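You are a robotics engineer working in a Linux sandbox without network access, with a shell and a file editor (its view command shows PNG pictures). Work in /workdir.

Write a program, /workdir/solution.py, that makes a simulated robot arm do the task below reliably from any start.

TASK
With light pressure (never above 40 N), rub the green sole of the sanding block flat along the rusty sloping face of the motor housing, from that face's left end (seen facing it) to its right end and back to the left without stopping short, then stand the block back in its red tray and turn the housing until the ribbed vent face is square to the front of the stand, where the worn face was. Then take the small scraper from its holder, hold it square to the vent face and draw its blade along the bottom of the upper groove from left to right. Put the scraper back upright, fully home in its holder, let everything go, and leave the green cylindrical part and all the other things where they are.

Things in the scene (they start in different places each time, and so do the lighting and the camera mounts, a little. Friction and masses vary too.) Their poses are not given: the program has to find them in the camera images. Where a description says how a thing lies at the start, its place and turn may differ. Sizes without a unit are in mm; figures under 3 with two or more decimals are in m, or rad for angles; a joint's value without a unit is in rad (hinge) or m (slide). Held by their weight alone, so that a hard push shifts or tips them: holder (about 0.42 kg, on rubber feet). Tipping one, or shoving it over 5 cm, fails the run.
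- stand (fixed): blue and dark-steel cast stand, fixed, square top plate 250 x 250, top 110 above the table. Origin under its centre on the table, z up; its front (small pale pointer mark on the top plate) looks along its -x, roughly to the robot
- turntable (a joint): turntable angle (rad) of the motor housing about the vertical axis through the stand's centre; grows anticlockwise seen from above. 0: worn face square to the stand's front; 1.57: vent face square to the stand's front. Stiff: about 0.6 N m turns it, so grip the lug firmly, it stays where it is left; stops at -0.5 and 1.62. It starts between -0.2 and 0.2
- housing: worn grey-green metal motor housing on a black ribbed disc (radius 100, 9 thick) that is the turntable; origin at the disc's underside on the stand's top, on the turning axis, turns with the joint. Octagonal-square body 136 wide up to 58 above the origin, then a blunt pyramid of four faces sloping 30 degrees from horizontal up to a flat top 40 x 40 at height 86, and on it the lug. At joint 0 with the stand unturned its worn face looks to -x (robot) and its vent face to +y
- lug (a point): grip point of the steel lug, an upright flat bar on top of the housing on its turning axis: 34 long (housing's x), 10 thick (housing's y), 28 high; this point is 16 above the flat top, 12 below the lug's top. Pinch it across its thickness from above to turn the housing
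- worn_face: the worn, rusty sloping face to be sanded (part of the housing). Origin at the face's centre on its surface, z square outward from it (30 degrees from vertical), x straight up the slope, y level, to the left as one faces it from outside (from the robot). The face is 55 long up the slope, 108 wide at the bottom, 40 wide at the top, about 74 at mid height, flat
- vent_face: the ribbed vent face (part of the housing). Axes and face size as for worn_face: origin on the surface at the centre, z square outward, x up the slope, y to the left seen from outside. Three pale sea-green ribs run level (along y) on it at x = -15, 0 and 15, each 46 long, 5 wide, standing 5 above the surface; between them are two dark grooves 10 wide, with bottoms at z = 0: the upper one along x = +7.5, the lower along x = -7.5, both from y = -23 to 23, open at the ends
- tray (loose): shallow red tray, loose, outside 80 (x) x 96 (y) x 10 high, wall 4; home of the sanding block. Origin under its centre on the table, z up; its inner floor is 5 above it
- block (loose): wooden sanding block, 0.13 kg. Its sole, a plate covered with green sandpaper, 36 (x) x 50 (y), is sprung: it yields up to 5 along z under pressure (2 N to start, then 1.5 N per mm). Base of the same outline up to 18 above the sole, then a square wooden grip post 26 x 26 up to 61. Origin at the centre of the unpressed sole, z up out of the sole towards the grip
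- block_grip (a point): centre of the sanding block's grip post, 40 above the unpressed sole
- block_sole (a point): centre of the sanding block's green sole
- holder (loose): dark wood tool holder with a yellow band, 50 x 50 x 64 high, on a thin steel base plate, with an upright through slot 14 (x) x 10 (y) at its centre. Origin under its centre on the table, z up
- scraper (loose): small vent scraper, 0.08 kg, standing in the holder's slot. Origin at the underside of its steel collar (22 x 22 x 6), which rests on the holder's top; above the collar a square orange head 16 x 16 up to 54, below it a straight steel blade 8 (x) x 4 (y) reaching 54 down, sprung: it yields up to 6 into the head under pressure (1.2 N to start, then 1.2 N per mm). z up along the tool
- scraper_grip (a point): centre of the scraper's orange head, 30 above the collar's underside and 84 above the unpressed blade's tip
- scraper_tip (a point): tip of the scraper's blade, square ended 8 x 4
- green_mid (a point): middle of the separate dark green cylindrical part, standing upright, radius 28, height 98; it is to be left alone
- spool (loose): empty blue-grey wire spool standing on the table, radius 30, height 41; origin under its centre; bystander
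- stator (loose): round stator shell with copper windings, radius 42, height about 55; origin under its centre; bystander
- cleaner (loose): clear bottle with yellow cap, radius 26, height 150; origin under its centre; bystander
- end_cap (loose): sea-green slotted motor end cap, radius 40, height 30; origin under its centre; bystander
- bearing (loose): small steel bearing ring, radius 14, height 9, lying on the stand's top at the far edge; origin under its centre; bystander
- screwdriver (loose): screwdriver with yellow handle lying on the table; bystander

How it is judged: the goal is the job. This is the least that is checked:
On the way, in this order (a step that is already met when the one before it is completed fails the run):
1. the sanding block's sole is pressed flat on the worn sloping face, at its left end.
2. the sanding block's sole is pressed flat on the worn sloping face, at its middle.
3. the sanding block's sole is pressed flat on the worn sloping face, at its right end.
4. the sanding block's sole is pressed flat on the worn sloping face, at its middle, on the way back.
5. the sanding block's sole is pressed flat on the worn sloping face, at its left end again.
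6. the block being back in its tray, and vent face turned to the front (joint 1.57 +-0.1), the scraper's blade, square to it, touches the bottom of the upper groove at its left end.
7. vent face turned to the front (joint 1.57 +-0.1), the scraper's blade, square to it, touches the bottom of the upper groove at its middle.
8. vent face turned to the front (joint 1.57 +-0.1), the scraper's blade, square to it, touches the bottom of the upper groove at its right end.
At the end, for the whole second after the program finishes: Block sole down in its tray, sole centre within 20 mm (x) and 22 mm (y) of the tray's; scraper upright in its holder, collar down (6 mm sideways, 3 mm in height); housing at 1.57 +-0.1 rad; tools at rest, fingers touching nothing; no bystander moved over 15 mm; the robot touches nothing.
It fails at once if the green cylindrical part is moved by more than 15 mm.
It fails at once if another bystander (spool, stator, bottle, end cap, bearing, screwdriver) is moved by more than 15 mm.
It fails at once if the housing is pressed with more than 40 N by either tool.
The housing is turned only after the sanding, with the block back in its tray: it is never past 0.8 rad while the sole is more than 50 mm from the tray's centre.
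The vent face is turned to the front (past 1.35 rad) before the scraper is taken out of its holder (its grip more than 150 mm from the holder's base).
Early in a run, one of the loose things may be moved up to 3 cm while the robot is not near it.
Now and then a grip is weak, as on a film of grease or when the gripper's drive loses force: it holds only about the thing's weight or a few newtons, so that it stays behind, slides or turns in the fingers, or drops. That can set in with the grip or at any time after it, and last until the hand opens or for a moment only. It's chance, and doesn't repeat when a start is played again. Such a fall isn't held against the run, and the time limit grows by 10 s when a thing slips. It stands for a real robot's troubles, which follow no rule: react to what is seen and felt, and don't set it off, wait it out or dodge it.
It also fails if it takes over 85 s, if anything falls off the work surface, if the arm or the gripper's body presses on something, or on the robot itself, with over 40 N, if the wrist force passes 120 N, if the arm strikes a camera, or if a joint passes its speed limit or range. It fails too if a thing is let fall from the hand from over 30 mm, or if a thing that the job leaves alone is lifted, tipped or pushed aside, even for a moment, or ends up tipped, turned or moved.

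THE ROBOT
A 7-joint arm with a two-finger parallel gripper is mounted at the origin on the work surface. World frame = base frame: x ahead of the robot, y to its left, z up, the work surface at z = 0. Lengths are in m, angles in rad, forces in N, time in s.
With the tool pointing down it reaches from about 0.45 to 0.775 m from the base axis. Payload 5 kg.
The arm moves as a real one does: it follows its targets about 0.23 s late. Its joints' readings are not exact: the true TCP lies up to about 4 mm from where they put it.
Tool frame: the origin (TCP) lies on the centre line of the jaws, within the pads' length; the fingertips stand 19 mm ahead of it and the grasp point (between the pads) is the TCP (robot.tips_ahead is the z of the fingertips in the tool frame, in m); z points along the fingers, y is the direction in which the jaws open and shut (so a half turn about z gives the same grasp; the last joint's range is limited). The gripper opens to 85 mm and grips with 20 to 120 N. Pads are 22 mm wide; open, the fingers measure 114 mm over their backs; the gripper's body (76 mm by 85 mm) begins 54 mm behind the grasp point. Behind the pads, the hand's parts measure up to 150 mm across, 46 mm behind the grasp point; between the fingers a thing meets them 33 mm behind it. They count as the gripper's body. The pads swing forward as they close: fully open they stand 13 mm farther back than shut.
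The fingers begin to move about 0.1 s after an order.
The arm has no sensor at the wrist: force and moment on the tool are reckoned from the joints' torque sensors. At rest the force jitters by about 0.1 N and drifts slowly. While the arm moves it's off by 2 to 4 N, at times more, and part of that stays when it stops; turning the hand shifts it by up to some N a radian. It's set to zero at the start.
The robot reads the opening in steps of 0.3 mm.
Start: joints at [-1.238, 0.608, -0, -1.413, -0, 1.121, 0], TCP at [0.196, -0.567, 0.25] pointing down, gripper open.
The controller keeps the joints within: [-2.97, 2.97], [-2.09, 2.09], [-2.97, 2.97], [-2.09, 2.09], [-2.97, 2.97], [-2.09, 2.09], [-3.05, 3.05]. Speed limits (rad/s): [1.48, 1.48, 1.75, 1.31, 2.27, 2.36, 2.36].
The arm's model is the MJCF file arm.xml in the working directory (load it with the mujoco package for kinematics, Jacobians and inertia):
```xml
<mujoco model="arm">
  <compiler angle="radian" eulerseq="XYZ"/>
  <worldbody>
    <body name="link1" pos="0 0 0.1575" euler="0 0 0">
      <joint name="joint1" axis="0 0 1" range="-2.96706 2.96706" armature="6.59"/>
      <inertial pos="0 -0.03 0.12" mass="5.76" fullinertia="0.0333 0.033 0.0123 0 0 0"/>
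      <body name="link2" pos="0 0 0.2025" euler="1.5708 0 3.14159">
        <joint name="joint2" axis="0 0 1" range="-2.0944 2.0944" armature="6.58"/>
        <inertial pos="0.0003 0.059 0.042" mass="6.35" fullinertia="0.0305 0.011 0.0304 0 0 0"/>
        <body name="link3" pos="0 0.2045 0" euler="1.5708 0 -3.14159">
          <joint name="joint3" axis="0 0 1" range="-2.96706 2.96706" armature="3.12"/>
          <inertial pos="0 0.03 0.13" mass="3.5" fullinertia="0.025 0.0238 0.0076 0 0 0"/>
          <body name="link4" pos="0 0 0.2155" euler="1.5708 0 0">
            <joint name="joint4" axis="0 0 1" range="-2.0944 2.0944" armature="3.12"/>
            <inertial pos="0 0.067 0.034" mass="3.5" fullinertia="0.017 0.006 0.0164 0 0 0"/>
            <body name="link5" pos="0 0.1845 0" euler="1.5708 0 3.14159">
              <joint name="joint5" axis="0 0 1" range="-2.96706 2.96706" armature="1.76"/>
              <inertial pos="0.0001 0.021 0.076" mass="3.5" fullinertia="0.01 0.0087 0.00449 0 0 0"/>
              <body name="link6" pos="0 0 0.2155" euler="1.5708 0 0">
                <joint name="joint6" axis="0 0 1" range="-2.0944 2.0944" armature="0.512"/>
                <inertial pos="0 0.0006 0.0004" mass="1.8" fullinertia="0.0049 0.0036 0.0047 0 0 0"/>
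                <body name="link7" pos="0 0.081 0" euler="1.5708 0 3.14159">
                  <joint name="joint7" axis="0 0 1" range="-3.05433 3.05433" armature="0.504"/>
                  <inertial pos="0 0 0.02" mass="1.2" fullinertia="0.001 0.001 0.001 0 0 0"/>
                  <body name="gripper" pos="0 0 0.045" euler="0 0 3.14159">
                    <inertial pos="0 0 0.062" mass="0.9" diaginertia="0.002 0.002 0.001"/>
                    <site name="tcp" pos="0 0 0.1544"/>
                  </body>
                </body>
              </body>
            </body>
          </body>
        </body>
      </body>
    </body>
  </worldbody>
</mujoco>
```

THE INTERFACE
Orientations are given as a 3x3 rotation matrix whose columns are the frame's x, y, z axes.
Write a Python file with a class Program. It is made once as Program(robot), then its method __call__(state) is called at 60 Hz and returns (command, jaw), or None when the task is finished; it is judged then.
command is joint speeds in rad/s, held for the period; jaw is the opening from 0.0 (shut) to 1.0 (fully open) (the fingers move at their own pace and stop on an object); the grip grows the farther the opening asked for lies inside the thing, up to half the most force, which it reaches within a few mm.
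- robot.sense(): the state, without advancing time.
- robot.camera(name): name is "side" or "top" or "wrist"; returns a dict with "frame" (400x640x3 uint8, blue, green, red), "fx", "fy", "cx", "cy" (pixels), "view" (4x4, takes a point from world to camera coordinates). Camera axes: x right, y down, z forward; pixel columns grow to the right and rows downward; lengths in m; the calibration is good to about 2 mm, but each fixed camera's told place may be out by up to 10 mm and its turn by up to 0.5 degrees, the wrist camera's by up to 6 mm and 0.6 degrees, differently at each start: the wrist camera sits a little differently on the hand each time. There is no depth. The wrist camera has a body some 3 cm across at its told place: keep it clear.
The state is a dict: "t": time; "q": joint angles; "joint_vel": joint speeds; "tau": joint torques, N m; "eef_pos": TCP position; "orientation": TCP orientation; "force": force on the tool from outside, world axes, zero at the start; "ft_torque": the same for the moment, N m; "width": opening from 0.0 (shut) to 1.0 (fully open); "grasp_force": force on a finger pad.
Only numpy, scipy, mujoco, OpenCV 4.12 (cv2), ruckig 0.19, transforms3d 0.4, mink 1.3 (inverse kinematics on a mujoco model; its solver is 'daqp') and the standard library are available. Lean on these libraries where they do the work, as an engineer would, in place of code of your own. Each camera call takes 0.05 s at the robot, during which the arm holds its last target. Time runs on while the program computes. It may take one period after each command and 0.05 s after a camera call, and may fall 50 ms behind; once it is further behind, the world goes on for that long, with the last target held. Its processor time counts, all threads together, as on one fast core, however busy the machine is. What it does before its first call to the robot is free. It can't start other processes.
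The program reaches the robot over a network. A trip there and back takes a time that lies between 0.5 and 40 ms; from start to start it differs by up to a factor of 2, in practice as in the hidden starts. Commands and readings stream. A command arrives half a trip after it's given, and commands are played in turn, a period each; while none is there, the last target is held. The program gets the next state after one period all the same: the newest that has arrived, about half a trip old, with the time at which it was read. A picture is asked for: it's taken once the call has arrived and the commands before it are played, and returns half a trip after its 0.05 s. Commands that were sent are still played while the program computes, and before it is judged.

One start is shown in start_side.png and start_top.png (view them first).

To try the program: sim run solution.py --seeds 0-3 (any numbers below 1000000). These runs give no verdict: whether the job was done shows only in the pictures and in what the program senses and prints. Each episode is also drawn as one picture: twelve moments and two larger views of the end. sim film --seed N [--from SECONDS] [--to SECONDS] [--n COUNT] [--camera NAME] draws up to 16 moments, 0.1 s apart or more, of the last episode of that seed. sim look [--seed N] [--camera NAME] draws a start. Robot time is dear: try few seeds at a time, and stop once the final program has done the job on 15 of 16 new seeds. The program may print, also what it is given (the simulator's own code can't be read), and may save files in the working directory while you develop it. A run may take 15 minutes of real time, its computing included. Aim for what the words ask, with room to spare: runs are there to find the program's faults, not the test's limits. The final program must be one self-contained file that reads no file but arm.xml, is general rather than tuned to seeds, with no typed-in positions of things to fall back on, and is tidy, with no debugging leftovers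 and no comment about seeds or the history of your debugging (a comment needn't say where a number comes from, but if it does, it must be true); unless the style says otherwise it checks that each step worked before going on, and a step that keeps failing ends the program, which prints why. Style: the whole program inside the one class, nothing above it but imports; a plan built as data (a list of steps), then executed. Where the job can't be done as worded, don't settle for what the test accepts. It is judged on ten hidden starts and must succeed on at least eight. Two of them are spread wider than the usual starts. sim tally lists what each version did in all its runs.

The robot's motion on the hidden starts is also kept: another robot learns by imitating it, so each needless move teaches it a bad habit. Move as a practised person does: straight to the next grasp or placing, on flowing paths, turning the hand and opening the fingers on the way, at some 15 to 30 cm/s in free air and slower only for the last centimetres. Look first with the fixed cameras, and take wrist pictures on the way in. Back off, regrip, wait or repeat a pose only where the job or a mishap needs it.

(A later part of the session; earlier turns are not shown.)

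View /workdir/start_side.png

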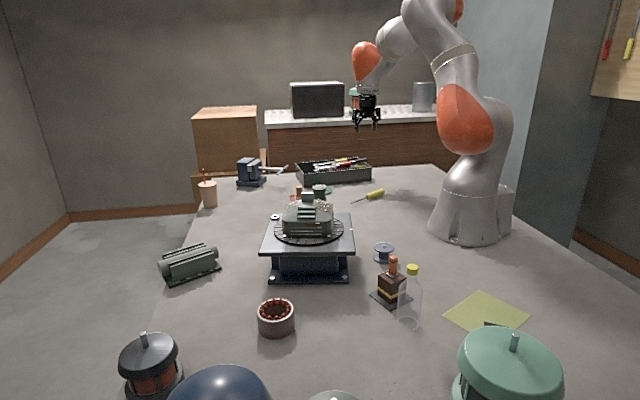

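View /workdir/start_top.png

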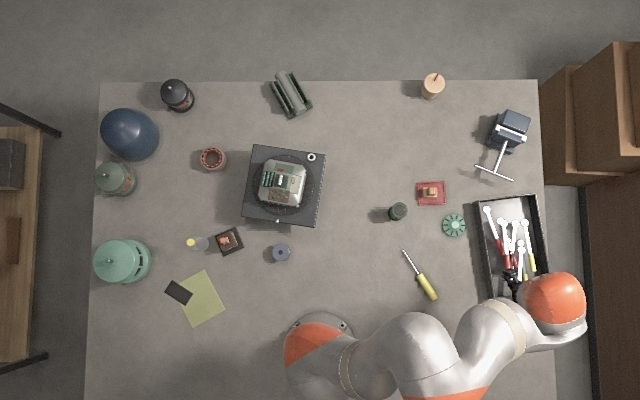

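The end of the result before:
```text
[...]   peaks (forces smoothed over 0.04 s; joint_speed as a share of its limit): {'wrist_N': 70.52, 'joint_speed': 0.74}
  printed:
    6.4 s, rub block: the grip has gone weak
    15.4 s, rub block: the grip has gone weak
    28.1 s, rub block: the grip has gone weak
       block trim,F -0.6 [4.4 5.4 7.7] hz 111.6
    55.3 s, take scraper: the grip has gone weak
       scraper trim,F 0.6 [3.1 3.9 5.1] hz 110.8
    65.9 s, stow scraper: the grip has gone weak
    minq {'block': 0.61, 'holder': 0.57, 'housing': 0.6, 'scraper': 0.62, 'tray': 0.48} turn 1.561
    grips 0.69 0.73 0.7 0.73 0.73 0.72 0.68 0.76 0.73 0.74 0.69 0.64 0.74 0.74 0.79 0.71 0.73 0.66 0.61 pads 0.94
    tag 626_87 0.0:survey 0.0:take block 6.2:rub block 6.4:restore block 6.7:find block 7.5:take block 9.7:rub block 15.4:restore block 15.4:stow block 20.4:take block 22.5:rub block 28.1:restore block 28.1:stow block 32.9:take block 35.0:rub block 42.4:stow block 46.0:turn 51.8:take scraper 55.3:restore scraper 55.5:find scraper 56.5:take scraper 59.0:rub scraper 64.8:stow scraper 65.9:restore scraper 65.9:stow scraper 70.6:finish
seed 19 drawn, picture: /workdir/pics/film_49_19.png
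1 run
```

```bash
cd /workdir && OMP_NUM_THREADS=1 python dev/show.py 626_87 5 46 | head -50; cp pics/b.png pics/c.png;  OMP_NUM_THREADS=1 python dev/show.py 626_87 51 72 >/dev/null
```

View /workdir/pics/c.png

View /workdir/pics/b.png

```text
  7.5 +0.00 find block    tray     q=0.91 [354.3 289.2   0.4] 0.079 
  7.5 +0.00 find block    block    q=0.68 [352.3 295.1  45.4] 0.174 
  7.6 +0.15 take block    tray     q=0.91 [354.4 289.2   0.2] 0.079 
  7.6 +0.23 take block    block    q=0.71 [352.2 295.1  45.2] 0.183 
  8.0 +0.11 take block    tray     q=0.90 [354.6 289.3  -0.3] 0.078 
  8.0 +0.17 take block    block    q=0.66 [352.7 295.3  45.2] 0.182 
 10.0 +0.08 rub block     block    q=1.00 [352.7 295.3  68.1] 0.182 [0.69, 0.0, 0.0, 0.8, 2.9, 15.0]
 11.2 +0.09 rub block     block    q=1.00 [490.7 196.1 249.7] -0.067 [0.73, 0.0, 0.0, 0.8, 2.9, 15.0]
 11.2 +0.28 rub block     housing  q=0.68 [618.9  68.8 110.5] -0.128 
 11.5 +0.08 rub block     block    q=1.00 [530.  150.8 263.8] -0.160 [0.7, 0.0, 0.0, 0.8, 2.9, 15.0]
 11.5 +0.15 rub block     housing  q=0.72 [618.2  68.6 110.8] -0.175 
 16.6 +0.08 stow block    block    q=1.00 [422.9 230.6 226. ] 0.004 [0.73, 0.0, 1.0, 0.8, 2.9, 15.0]
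 16.6 +0.15 stow block    tray     q=0.62 [353.5 292.5   0.2] 0.073 
 17.3 +0.12 stow block    tray     q=0.62 [358.4 289.9  -0.9] 0.078 
 20.1 +0.20 stow block    tray     q=0.77 [357.9 290.2   1.6] 0.076 
 20.1 +0.33 stow block    block    q=0.75 [357.3 289.9  46.7] 0.068 
 20.4 +0.16 take block    tray     q=0.87 [353.9 289.2   0.9] 0.077 
 20.4 +0.27 take block    block    q=0.65 [356.7 288.5  46. ] 0.062 
 20.7 +0.10 take block    tray     q=0.95 [354.1 289.1   0.4] 0.079 
 20.7 +0.15 take block    block    q=0.74 [357.2 288.3  45.9] 0.062 
 22.8 +0.08 rub block     block    q=1.00 [357.2 288.3  65.7] 0.062 [0.73, 0.0, 0.0, 0.8, 2.9, 15.0]
 24.0 +0.09 rub block     block    q=1.00 [489.  176.9 251.1] -0.101 [0.72, 0.0, 0.0, 0.8, 2.9, 15.0]
 24.0 +0.27 rub block     housing  q=0.65 [618.9  69.1 111.2] -0.131 
 24.3 +0.08 rub block     block    q=1.00 [523.2 130.7 264.5] -0.158 [0.68, 0.0, 0.0, 0.8, 2.9, 15.0]
 24.3 +0.15 rub block     housing  q=0.68 [617.8  68.8 111.6] -0.161 
 29.3 +0.09 stow block    block    q=1.00 [422.9 230.1 226.1] 0.009 [0.76, 0.0, 1.0, 0.8, 2.9, 15.0]
 29.3 +0.16 stow block    tray     q=0.67 [353.2 292.5   0.2] 0.071 
 30.0 +0.13 stow block    tray     q=0.70 [358.3 289.9  -1.1] 0.079 
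 32.6 +0.20 stow block    tray     q=0.79 [357.8 290.    1. ] 0.075 
 32.6 +0.33 stow block    block    q=0.65 [357.3 289.8  46.1] 0.060 
 33.0 +0.19 take block    tray     q=0.82 [354.  289.2   0.9] 0.078 
 33.0 +0.32 take block    block    q=0.72 [357.1 289.2  46. ] 0.066 
 33.3 +0.12 take block    tray     q=0.92 [354.4 289.1  -0. ] 0.079 
 33.3 +0.18 take block    block    q=0.70 [357.8 288.5  46. ] 0.067 
 35.3 +0.09 rub block     block    q=1.00 [357.8 288.5  65.8] 0.067 [0.73, 0.0, 0.0, 0.8, 2.9, 15.0]
 36.5 +0.08 rub block     block    q=1.00 [484.4 181.1 250.1] -0.083 [0.74, 0.0, 0.0, 0.8, 2.9, 15.0]
 36.5 +0.28 rub block     housing  q=0.64 [617.3  69.1 111.3] -0.154 
 36.8 +0.08 rub block     block    q=1.00 [521.7 130.5 265. ] -0.144 [0.69, 0.0, 0.0, 0.8, 2.9, 15.0]
 36.8 +0.15 rub block     housing  q=0.61 [618.1  68.4 111.6] -0.155 
 42.0 +0.09 rub block     block    q=1.00 [559.3 109.9 219.2] -0.155 [0.64, 0.0, 0.0, 0.8, 2.9, 15.0]
 43.3 +0.08 stow block    block    q=1.00 [421.5 243.  227.9] 0.004 [0.74, 0.0, 0.0, 0.8, 2.9, 15.0]
 43.3 +0.15 stow block    tray     q=0.80 [353.1 292.    0.4] 0.084 
 44.0 +0.11 stow block    tray     q=0.69 [358.3 289.8  -1.1] 0.078 
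 45.7 +0.10 stow block    tray     q=0.78 [357.8 289.9   1. ] 0.079 
 45.7 +0.17 stow block    block    q=0.61 [355.8 289.   44. ] 0.114
```

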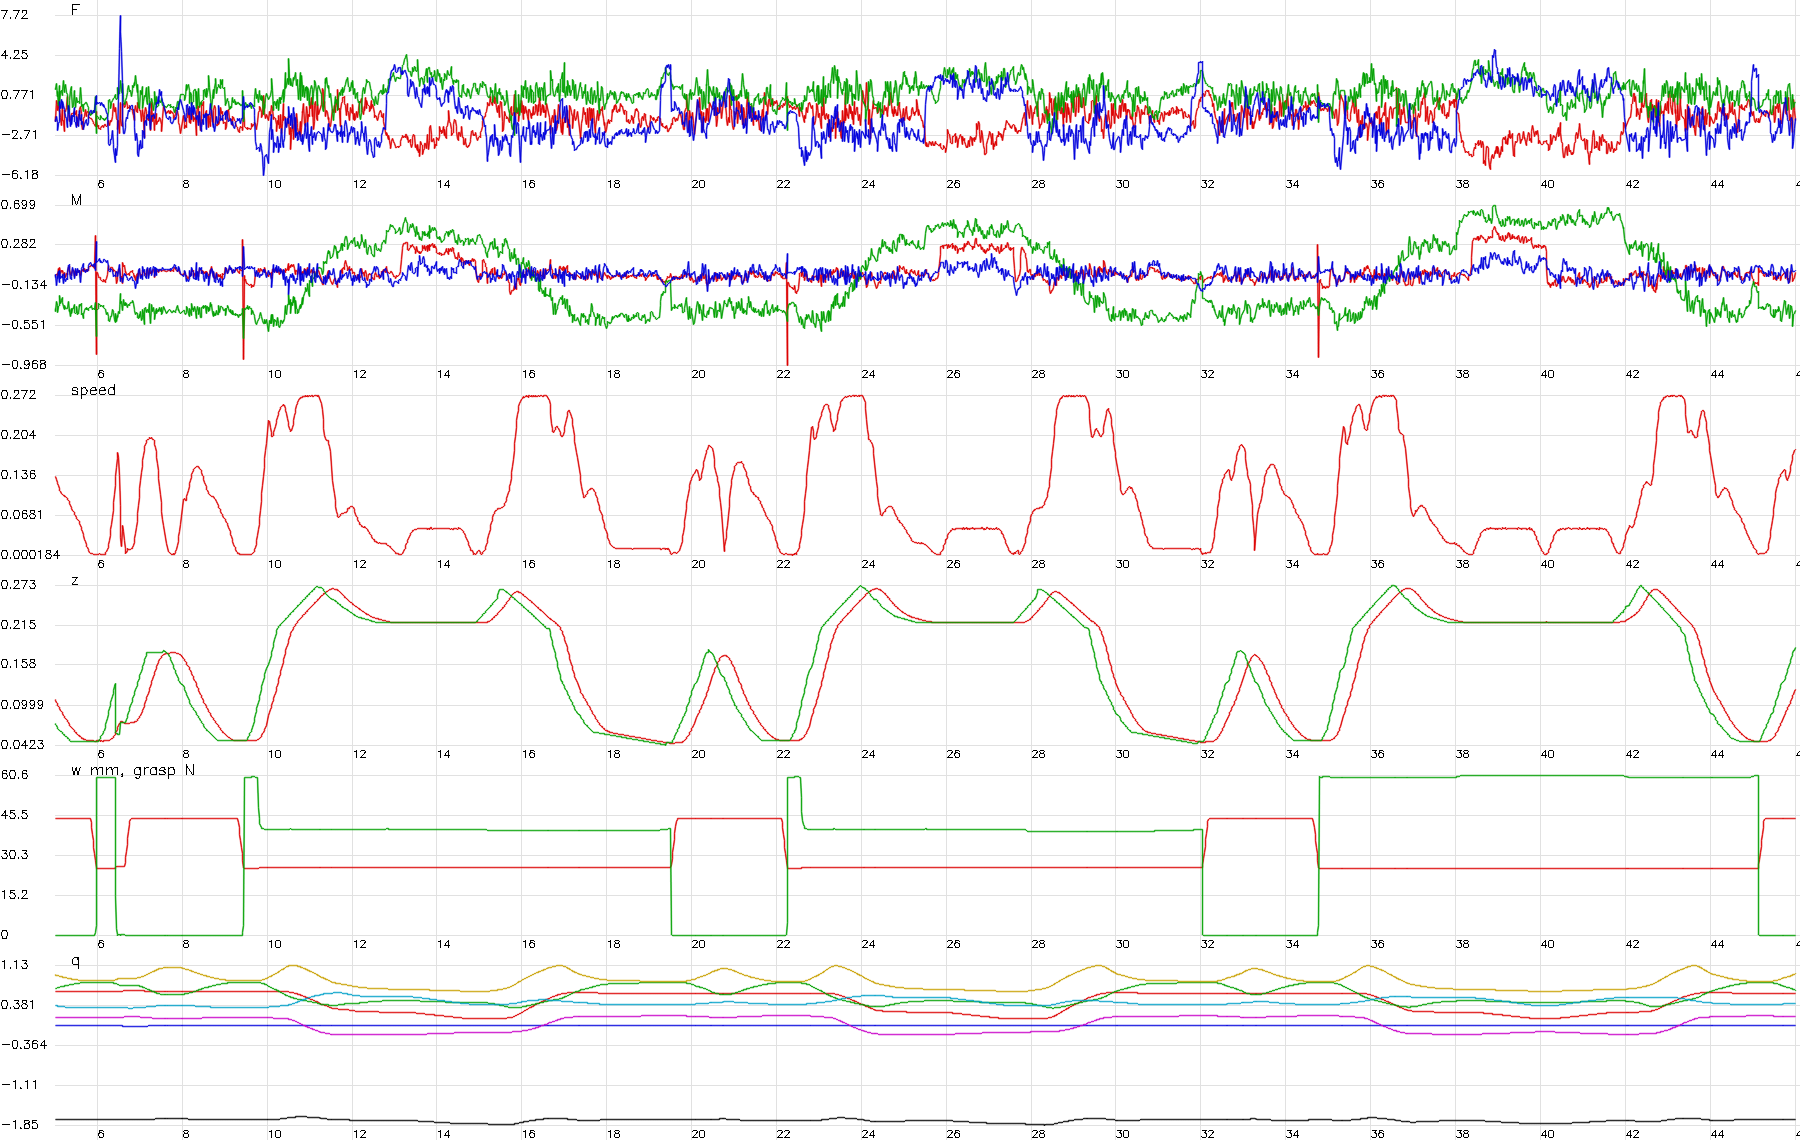

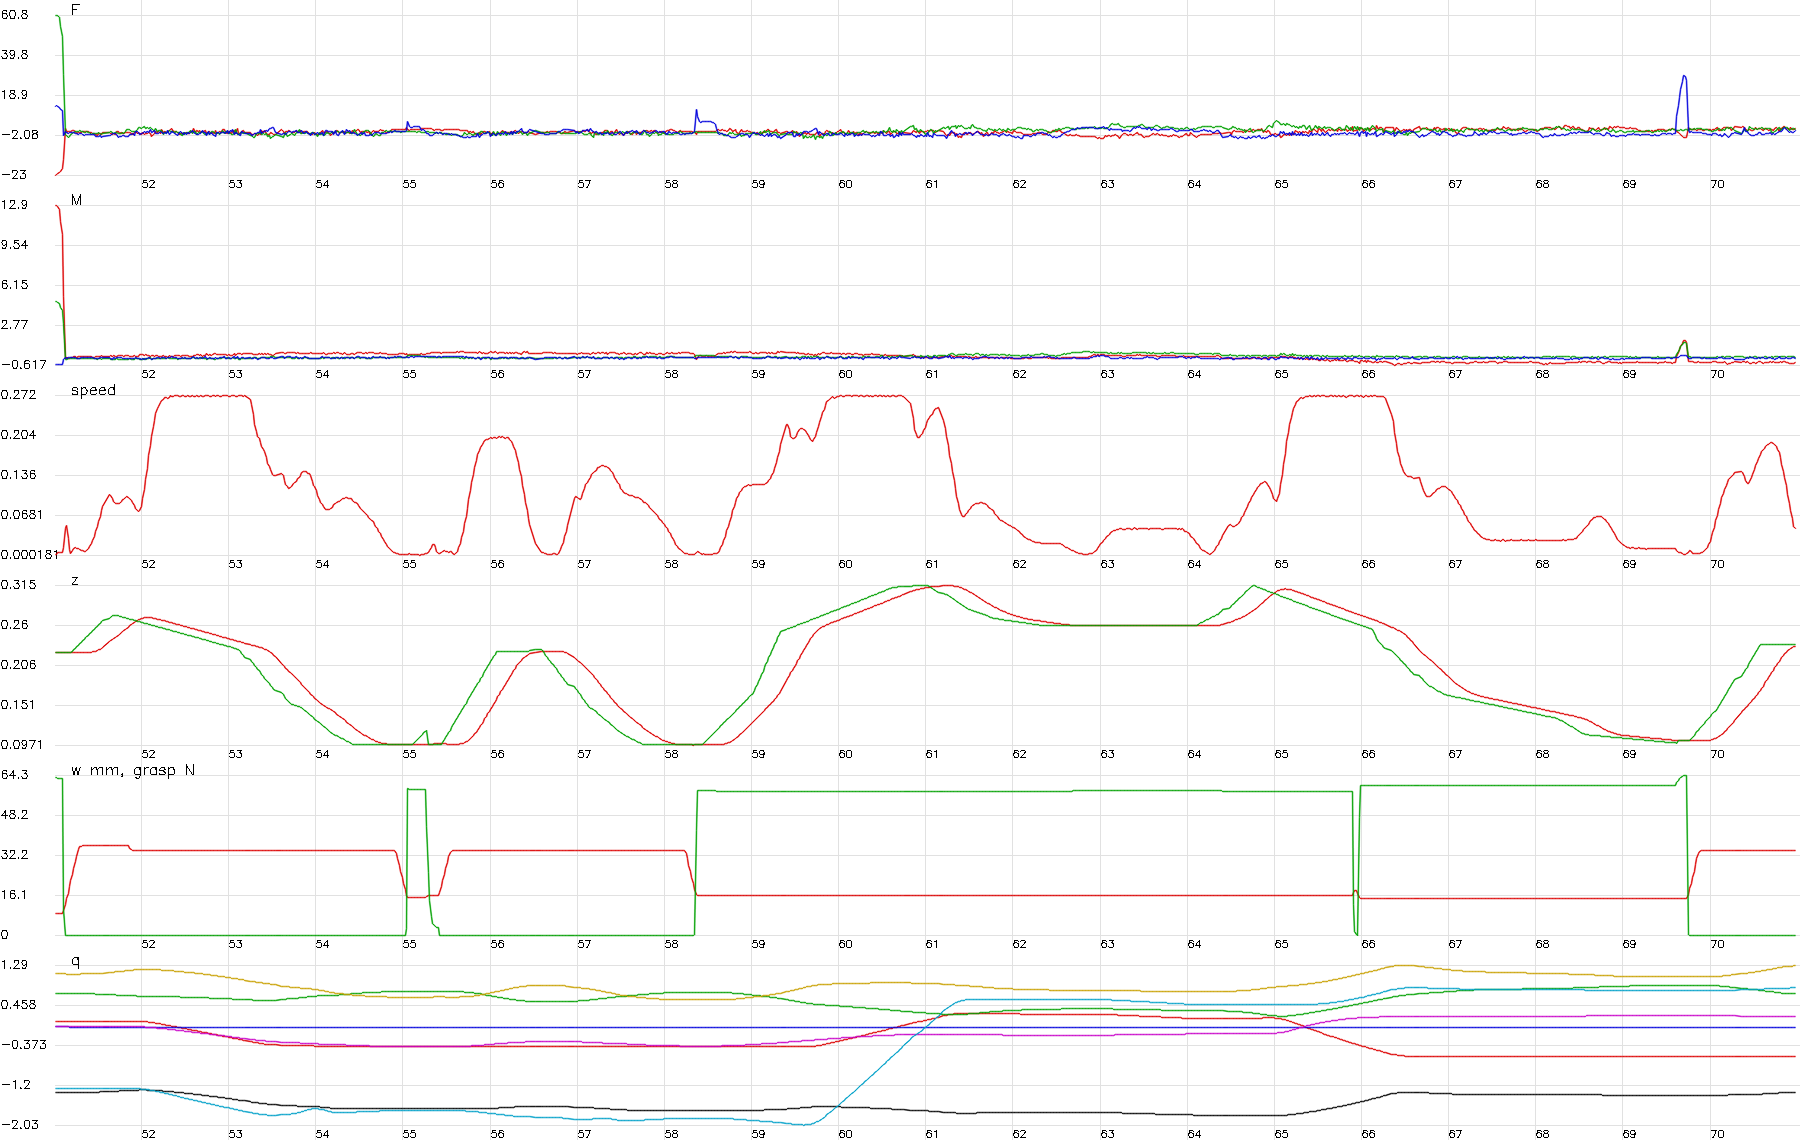

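```bash
cd /workdir && cp data/r_626_87.pkl data/f_19.pkl; OMP_NUM_THREADS=1 python dev/show.py 626_87 36 62 | grep housing; OMP_NUM_THREADS=1 python - <<'E'
import sys; sys.path[:0]=['.','dev']
from solution import *; import pickle
s=Program(None); D=pickle.load(open('data/f_19.pkl','rb')); ims=[]
print((np.linalg.inv(D['mount'][0])@D['mount'][1]).round(4))
for f in D['fits']:
    if (f['name']=='housing' and 36.7<f['t']<62) or f['name']=='pads':
        p=D['pics'][f['i']]; p['screens']=f['screens']; seen,uv,n=s.outline(p,s.shapes[f['name']],f['pose']); a=uv[seen]
        c=(a.min(0)+a.max(0))/2; S=640; k=S/(np.ptp(a,axis=0).max()+40)
        M=np.array([[k,0,S/2-k*c[0]],[0,k,S/2-k*c[1]]]); im=cv2.warpAffine(p['frame'],M,(S,S),flags=cv2.INTER_CUBIC)
        for u in a: cv2.circle(im,tuple(((M@np.r_[u,1])*8).astype(int).tolist()),9,(0,0,255),-1,cv2.LINE_AA,3)
        cv2.putText(im,f"{p['t']:.1f}",(3,14),0,.5,(0,255,255)); ims.append(im)
while len(ims)%3: ims.append(ims[0]*0)
cv2.imwrite('pics/c.png',np.vstack([np.hstack(ims[i:i+3]) for i in range(0,len(ims),3)]))
E
OMP_NUM_THREADS=1 python dev/show.py 626_87 46 53 >/dev/null
```

View /workdir/pics/c.png

View /workdir/pics/b.png

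```text
 36.5 +0.28 rub block     housing  q=0.64 [617.3  69.1 111.3] -0.154 
 36.8 +0.15 rub block     housing  q=0.61 [618.1  68.4 111.6] -0.155 
 47.2 +0.24 turn          housing  q=0.66 [619.   67.7 112.5] -0.151 
 47.5 +0.12 turn          housing  q=0.60 [619.8  69.5 113.3] -0.154 
 50.4 +0.17 turn          housing  q=0.93 [617.8  74.5 110.2] 1.006 
 51.6 +0.17 turn          housing  q=0.90 [616.8  75.6 111.4] 1.389 
 60.8 +0.26 rub scraper   housing  q=0.70 [620.   76.  111.2] 1.370 
 61.1 +0.15 rub scraper   housing  q=0.72 [617.3  74.8 110.8] 1.372 
[[ 1.     -0.0027  0.     -0.0019]
 [ 0.0027  1.      0.     -0.0031]
 [-0.     -0.      1.      0.0016]
 [ 0.      0.      0.      1.    ]]
```

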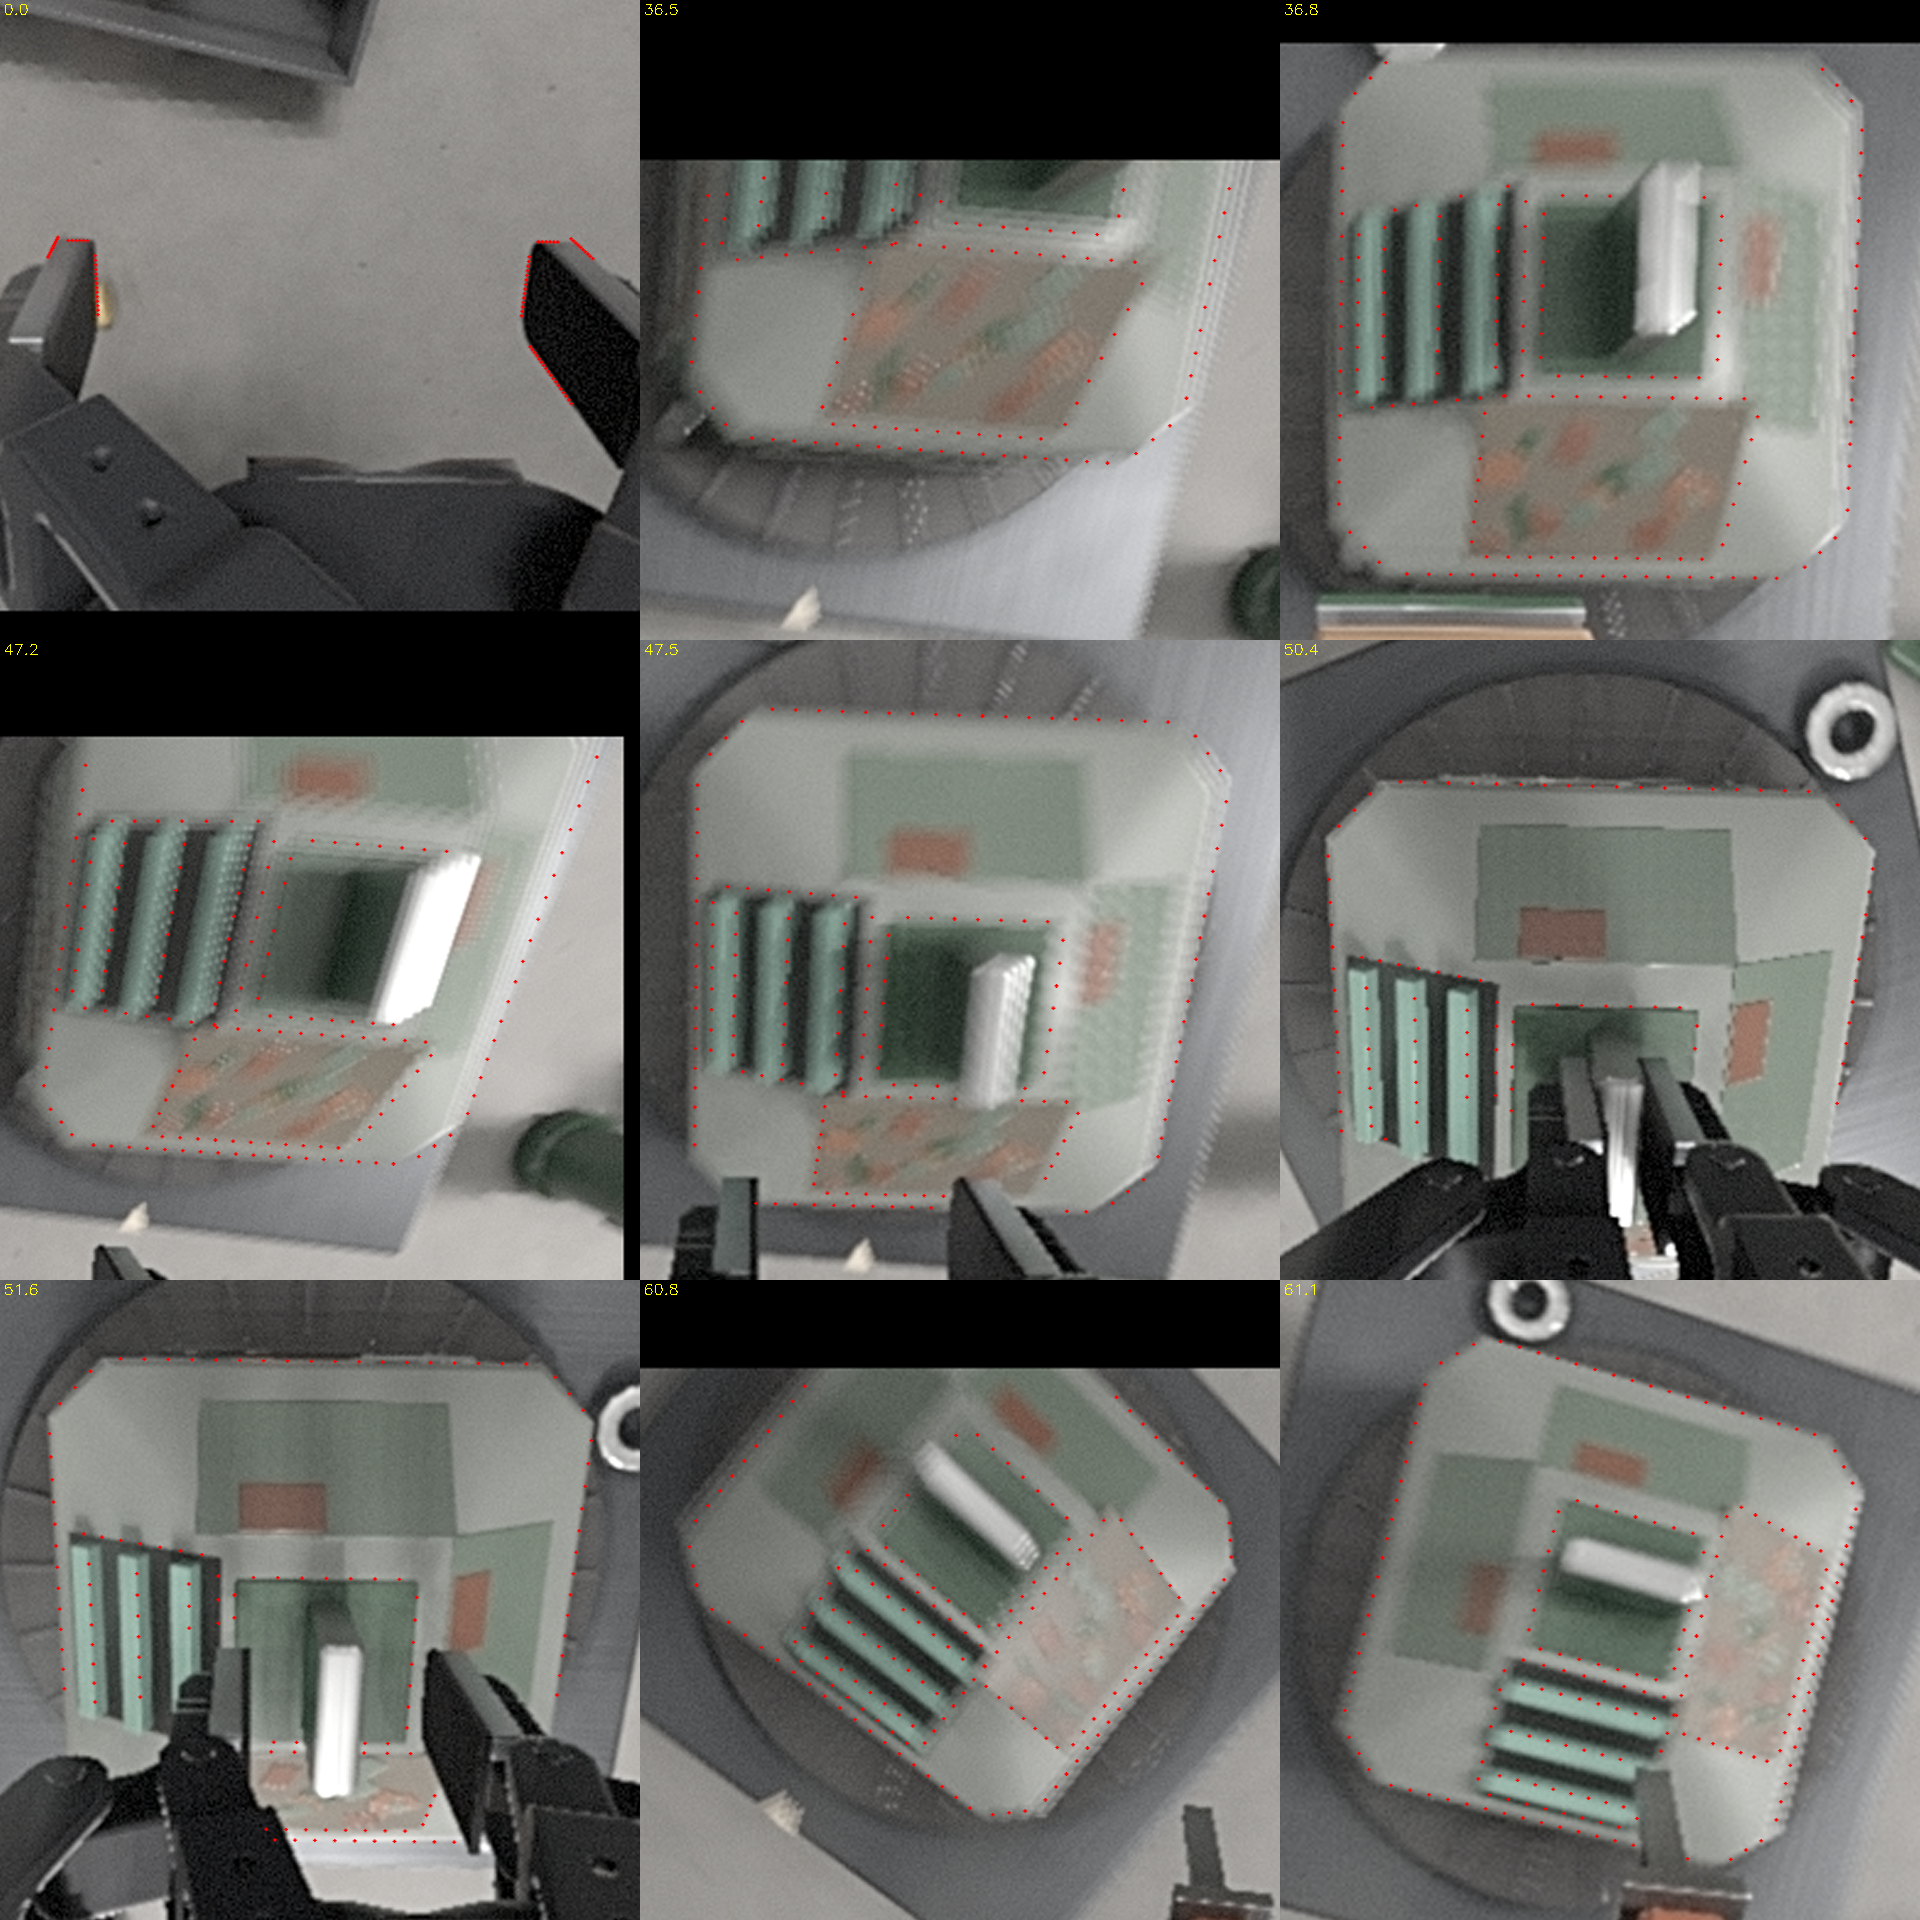

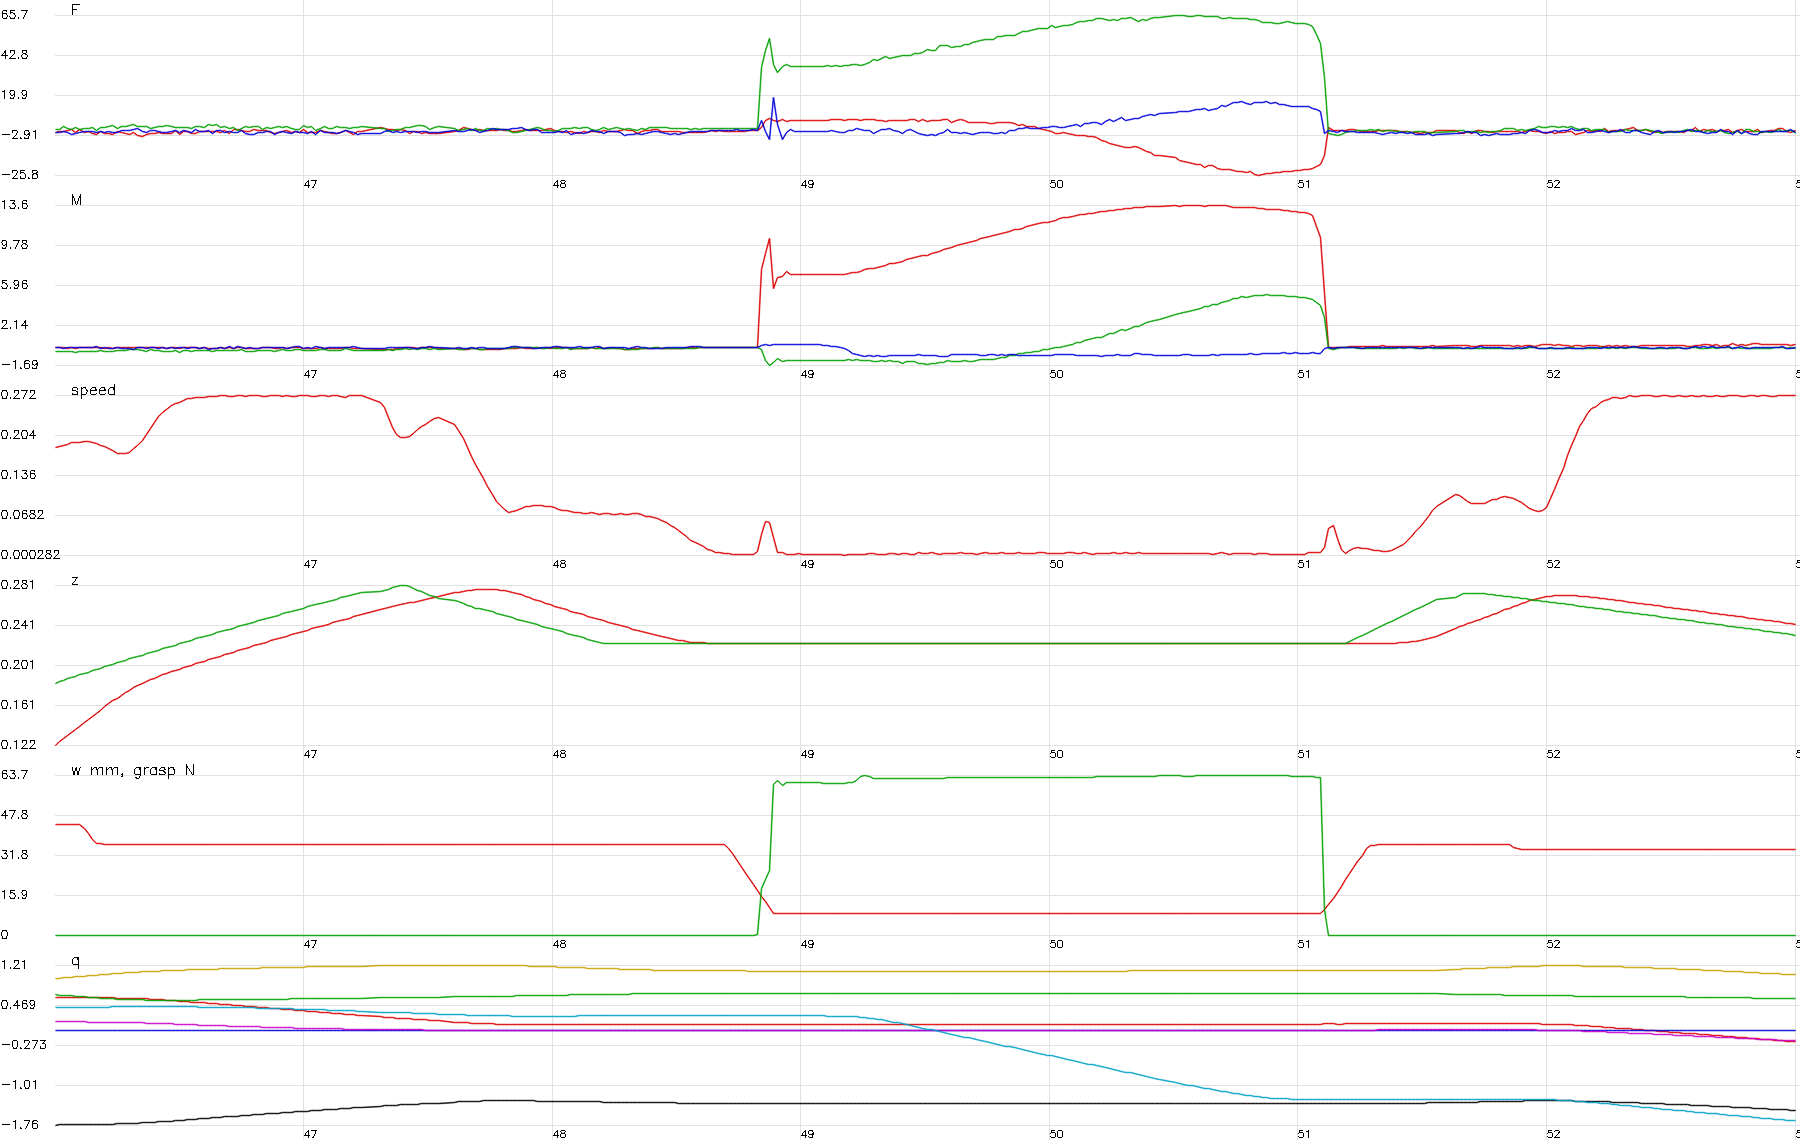

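```bash
cd /workdir && cat > dev/t16.py <<'E'
import sys,glob; sys.path[:0]=['.','dev']
from solution import *; import pickle
np.set_printoptions(precision=1,suppress=True,linewidth=190,sign=' ')
s=Program(None)
for fn in sys.argv[1:] or sorted(glob.glob('data/r_*.pkl')):
    D=pickle.load(open(fn,'rb')); L=D['log']; T=np.array([l['t'] for l in L]); Pz=np.array([l['eef_pos'] for l in L]); A=[];b=[];rows=[]; keys={}
    for f in D['fits']:
        if f['name'] not in('housing','holder') or f['q']<.55 or f['i']<2: continue
        p=D['pics'][f['i']]; k=np.argmin(np.linalg.norm(Pz-p['hand'][:3,3],axis=1)+(np.abs(T-p['t']-.05)>.1)); k0,k1=max(k-2,0),min(k+1,len(L)-1)
        H=[np.r_[np.c_[L[j]['orientation'],L[j]['eef_pos']],[[0,0,0,1]]] for j in (k0,k1)]; x=f['pose'][:3,3]+(0,0,.07 if f['name']=='housing' else .04)
        v=(s.apply(H[1]@np.linalg.inv(H[0]),x)-x)/(T[k1]-T[k0]); ray=x-np.linalg.inv(p['view'])[:3,3]; ray/=np.linalg.norm(ray); vp=v-ray*(v@ray)
        if p['step']=='turn' and p['w']<.02: continue
        rows.append((f['name'],p['t'],p['step'],f['pose'][:3,3]*1000,vp,f['q']))
    for n,t,st,x,v,q in rows:
        for a in range(2):
            r=np.zeros(5); r[0]=v[a]; r[1+a+2*(n=='holder')]=1; A.append(r); b.append(x[a])
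    sol=np.linalg.lstsq(np.array(A),np.array(b),rcond=None)[0]; fr=D['pics'][0]['frame'].astype(np.float32)
    print(fn,'tau ms',round(sol[0],1),'bright',np.median(fr[:250]),np.median(D['pics'][1]['frame']),'noise',round(float(np.median(np.abs(fr-cv2.GaussianBlur(fr,(0,0),1.5))[:250])),2),'|v|',np.array([np.linalg.norm(r[4])*100 for r in rows]))
    if len(sys.argv)>1:
        for r in rows: print('    ',r[0],round(r[1],1),r[2],r[3],r[4]*100,round(r[5],2))
E
OMP_NUM_THREADS=1 python dev/t16.py; OMP_NUM_THREADS=1 python dev/t16.py data/f_19.pkl data/r_612_-6.pkl
```

```text
data/r_561_-93.pkl tau ms 3.2 bright 146.0 109.0 noise 2.3 |v| [ 28.   15.9]
data/r_571_-55.pkl tau ms 1.2 bright 143.0 123.0 noise 2.28 |v| [ 24.9  20.7  19.8  15.2   3.6  24.    7.7  29.2  31.1  26.8   6.6   8.6]
data/r_612_-6.pkl tau ms 0.5 bright 148.0 104.0 noise 1.97 |v| [ 24.2  23.4  25.1  19.2   3.2  22.5   5.6  33.4   2.6   2.9   6.7]
data/r_612_-70.pkl tau ms 1.3 bright 139.0 120.0 noise 2.19 |v| [ 26.   20.3  26.6  24.5   3.5  25.9   3.7   4.4   2.4   1.8  24.6  17.2  29.6   3.1   6.9]
data/r_626_87.pkl tau ms 15.4 bright 142.0 107.0 noise 2.24 |v| [ 30.9  18.3  32.   18.3  32.   19.1  27.9  23.7   3.4  26.3   4.    1.2   0.6   2.2  25.3  18.3  26.    5.    6.7]
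data/r_627_-4.pkl tau ms 4.2 bright 136.0 97.0 noise 2.42 |v| [ 25.8  25.4  26.5  25.4   3.6  23.    9.2  31.3  28.2  27.7   7.3   6.7]
data/r_629_91.pkl tau ms 4.4 bright 149.0 112.0 noise 2.18 |v| [ 27.   21.7  28.4  25.7   3.4   8.5  21.2  17.   21.3   5.9   7.5]
data/r_635_-84.pkl tau ms 3.6 bright 141.0 127.0 noise 2.35 |v| [ 22.7  21.2   3.7  28.4   7.9   4.9  10.3   2.9   2.5  10.5   3.2   2.7  19.5   3.7   3.3  10.6  14.5]
data/r_652_-4.pkl tau ms 1.8 bright 138.0 105.0 noise 2.38 |v| [ 26.8  26.2  29.3  25.6   3.4  22.3   8.2   1.7   1.    1.5  25.9  24.9  37.4   3.7   8.9]
data/r_669_89.pkl tau ms 1.9 bright 138.0 90.0 noise 2.36 |v| [ 24.7  21.    3.5  27.4   7.7  25.2  12.9   7.    7.5   3.6  26.5  27.4  26.5   6.5   6.7]
data/f_19.pkl tau ms 15.4 bright 142.0 107.0 noise 2.24 |v| [ 30.9  18.3  32.   18.3  32.   19.1  27.9  23.7   3.4  26.3   4.    1.2   0.6   2.2  25.3  18.3  26.    5.    6.7]
     housing 11.2 rub block [ 618.9   68.8  110.5] [ 14.6 -19.5  19. ] 0.68
     housing 11.5 rub block [ 618.2   68.6  110.8] [ 10.5 -12.9   7.7] 0.72
     housing 24.0 rub block [ 618.9   69.1  111.2] [ 15.7 -21.1  18.3] 0.65
     housing 24.3 rub block [ 617.8   68.8  111.6] [ 10.5 -13.3   6.9] 0.68
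     housing 36.5 rub block [ 617.3   69.1  111.3] [ 15.6 -20.6  18.8] 0.64
     housing 36.8 rub block [ 618.1   68.4  111.6] [ 10.8 -14.    7.3] 0.61
     housing 47.2 turn [ 619.    67.7  112.5] [ 17.1 -19.7   9.9] 0.66
     housing 47.5 turn [ 619.8   69.5  113.3] [ 12.6 -20.    1.4] 0.6
     housing 51.6 turn [ 616.8   75.6  111.4] [ 0.3 -3.1  1.3] 0.9
     holder 53.2 take scraper [ 502.8 -285.9    0.5] [-10.  -21.   12.4] 0.57
     holder 53.5 take scraper [ 504.4 -285.5    0.1] [-4.  -0.2 -0.1] 0.83
     holder 56.5 find scraper [ 505.  -285.3    0.2] [ 0.2 -1.1  0.4] 0.81
     holder 56.5 take scraper [ 505.  -285.2    0.1] [ 0.  -0.5  0.2] 0.87
     holder 56.9 take scraper [ 504.7 -285.2    0.2] [-0.5  2.  -0.7] 0.83
     housing 60.8 rub scraper [ 620.    76.   111.2] [ 13.4  21.    4.7] 0.7
     housing 61.1 rub scraper [ 617.3   74.8  110.8] [-2.3 18.  -2.6] 0.72
     holder 66.3 stow scraper [ 501.1 -290.2    0.5] [-18.4 -18.4   0.4] 0.64
     holder 66.6 stow scraper [ 503.6 -289.2    0.1] [-0.2 -4.7 -1.5] 0.85
     holder 70.3 stow scraper [ 504.8 -288.7    1.3] [-1.2  5.7  3.2] 0.81
data/r_612_-6.pkl tau ms 0.5 bright 148.0 104.0 noise 1.97 |v| [ 24.2  23.4  25.1  19.2   3.2  22.5   5.6  33.4   2.6   2.9   6.7]
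     housing 5.9 rub block [612.8  -4.8 108.7] [-4.4 18.6 14.7] 0.76
     housing 6.6 rub block [610.7  -7.1 110.2] [-8.6 21.5 -3.8] 0.94
     housing 17.5 turn [612.5  -6.9 111.1] [-3.1 22.1 11.6] 0.7
     housing 17.7 turn [613.1  -6.9 111.3] [-4.8 17.6  5.7] 0.69
     housing 22.0 turn [611.3  -4.4 111. ] [ 0.8 -2.8  1.1] 0.82
     holder 24.2 take scraper [391.3 293.9  -0.3] [-7.3 19.1  9.3] 0.85
     holder 24.8 take scraper [ 390.3  291.5    1.1] [-5.6 -0.7  0.3] 0.81
     housing 28.4 rub scraper [609.7  -9.  109.8] [ 26.7 -14.3  14. ] 0.79
     housing 28.9 rub scraper [610.7  -7.7 108.8] [ 2.3  1.2  0.4] 0.89
     holder 34.5 stow scraper [ 390.1  291.4    1.1] [-2.4 -1.6 -0.4] 0.96
     holder 37.3 stow scraper [ 390.8  291.9    1. ] [-0.9  5.8  3.1] 0.91
```

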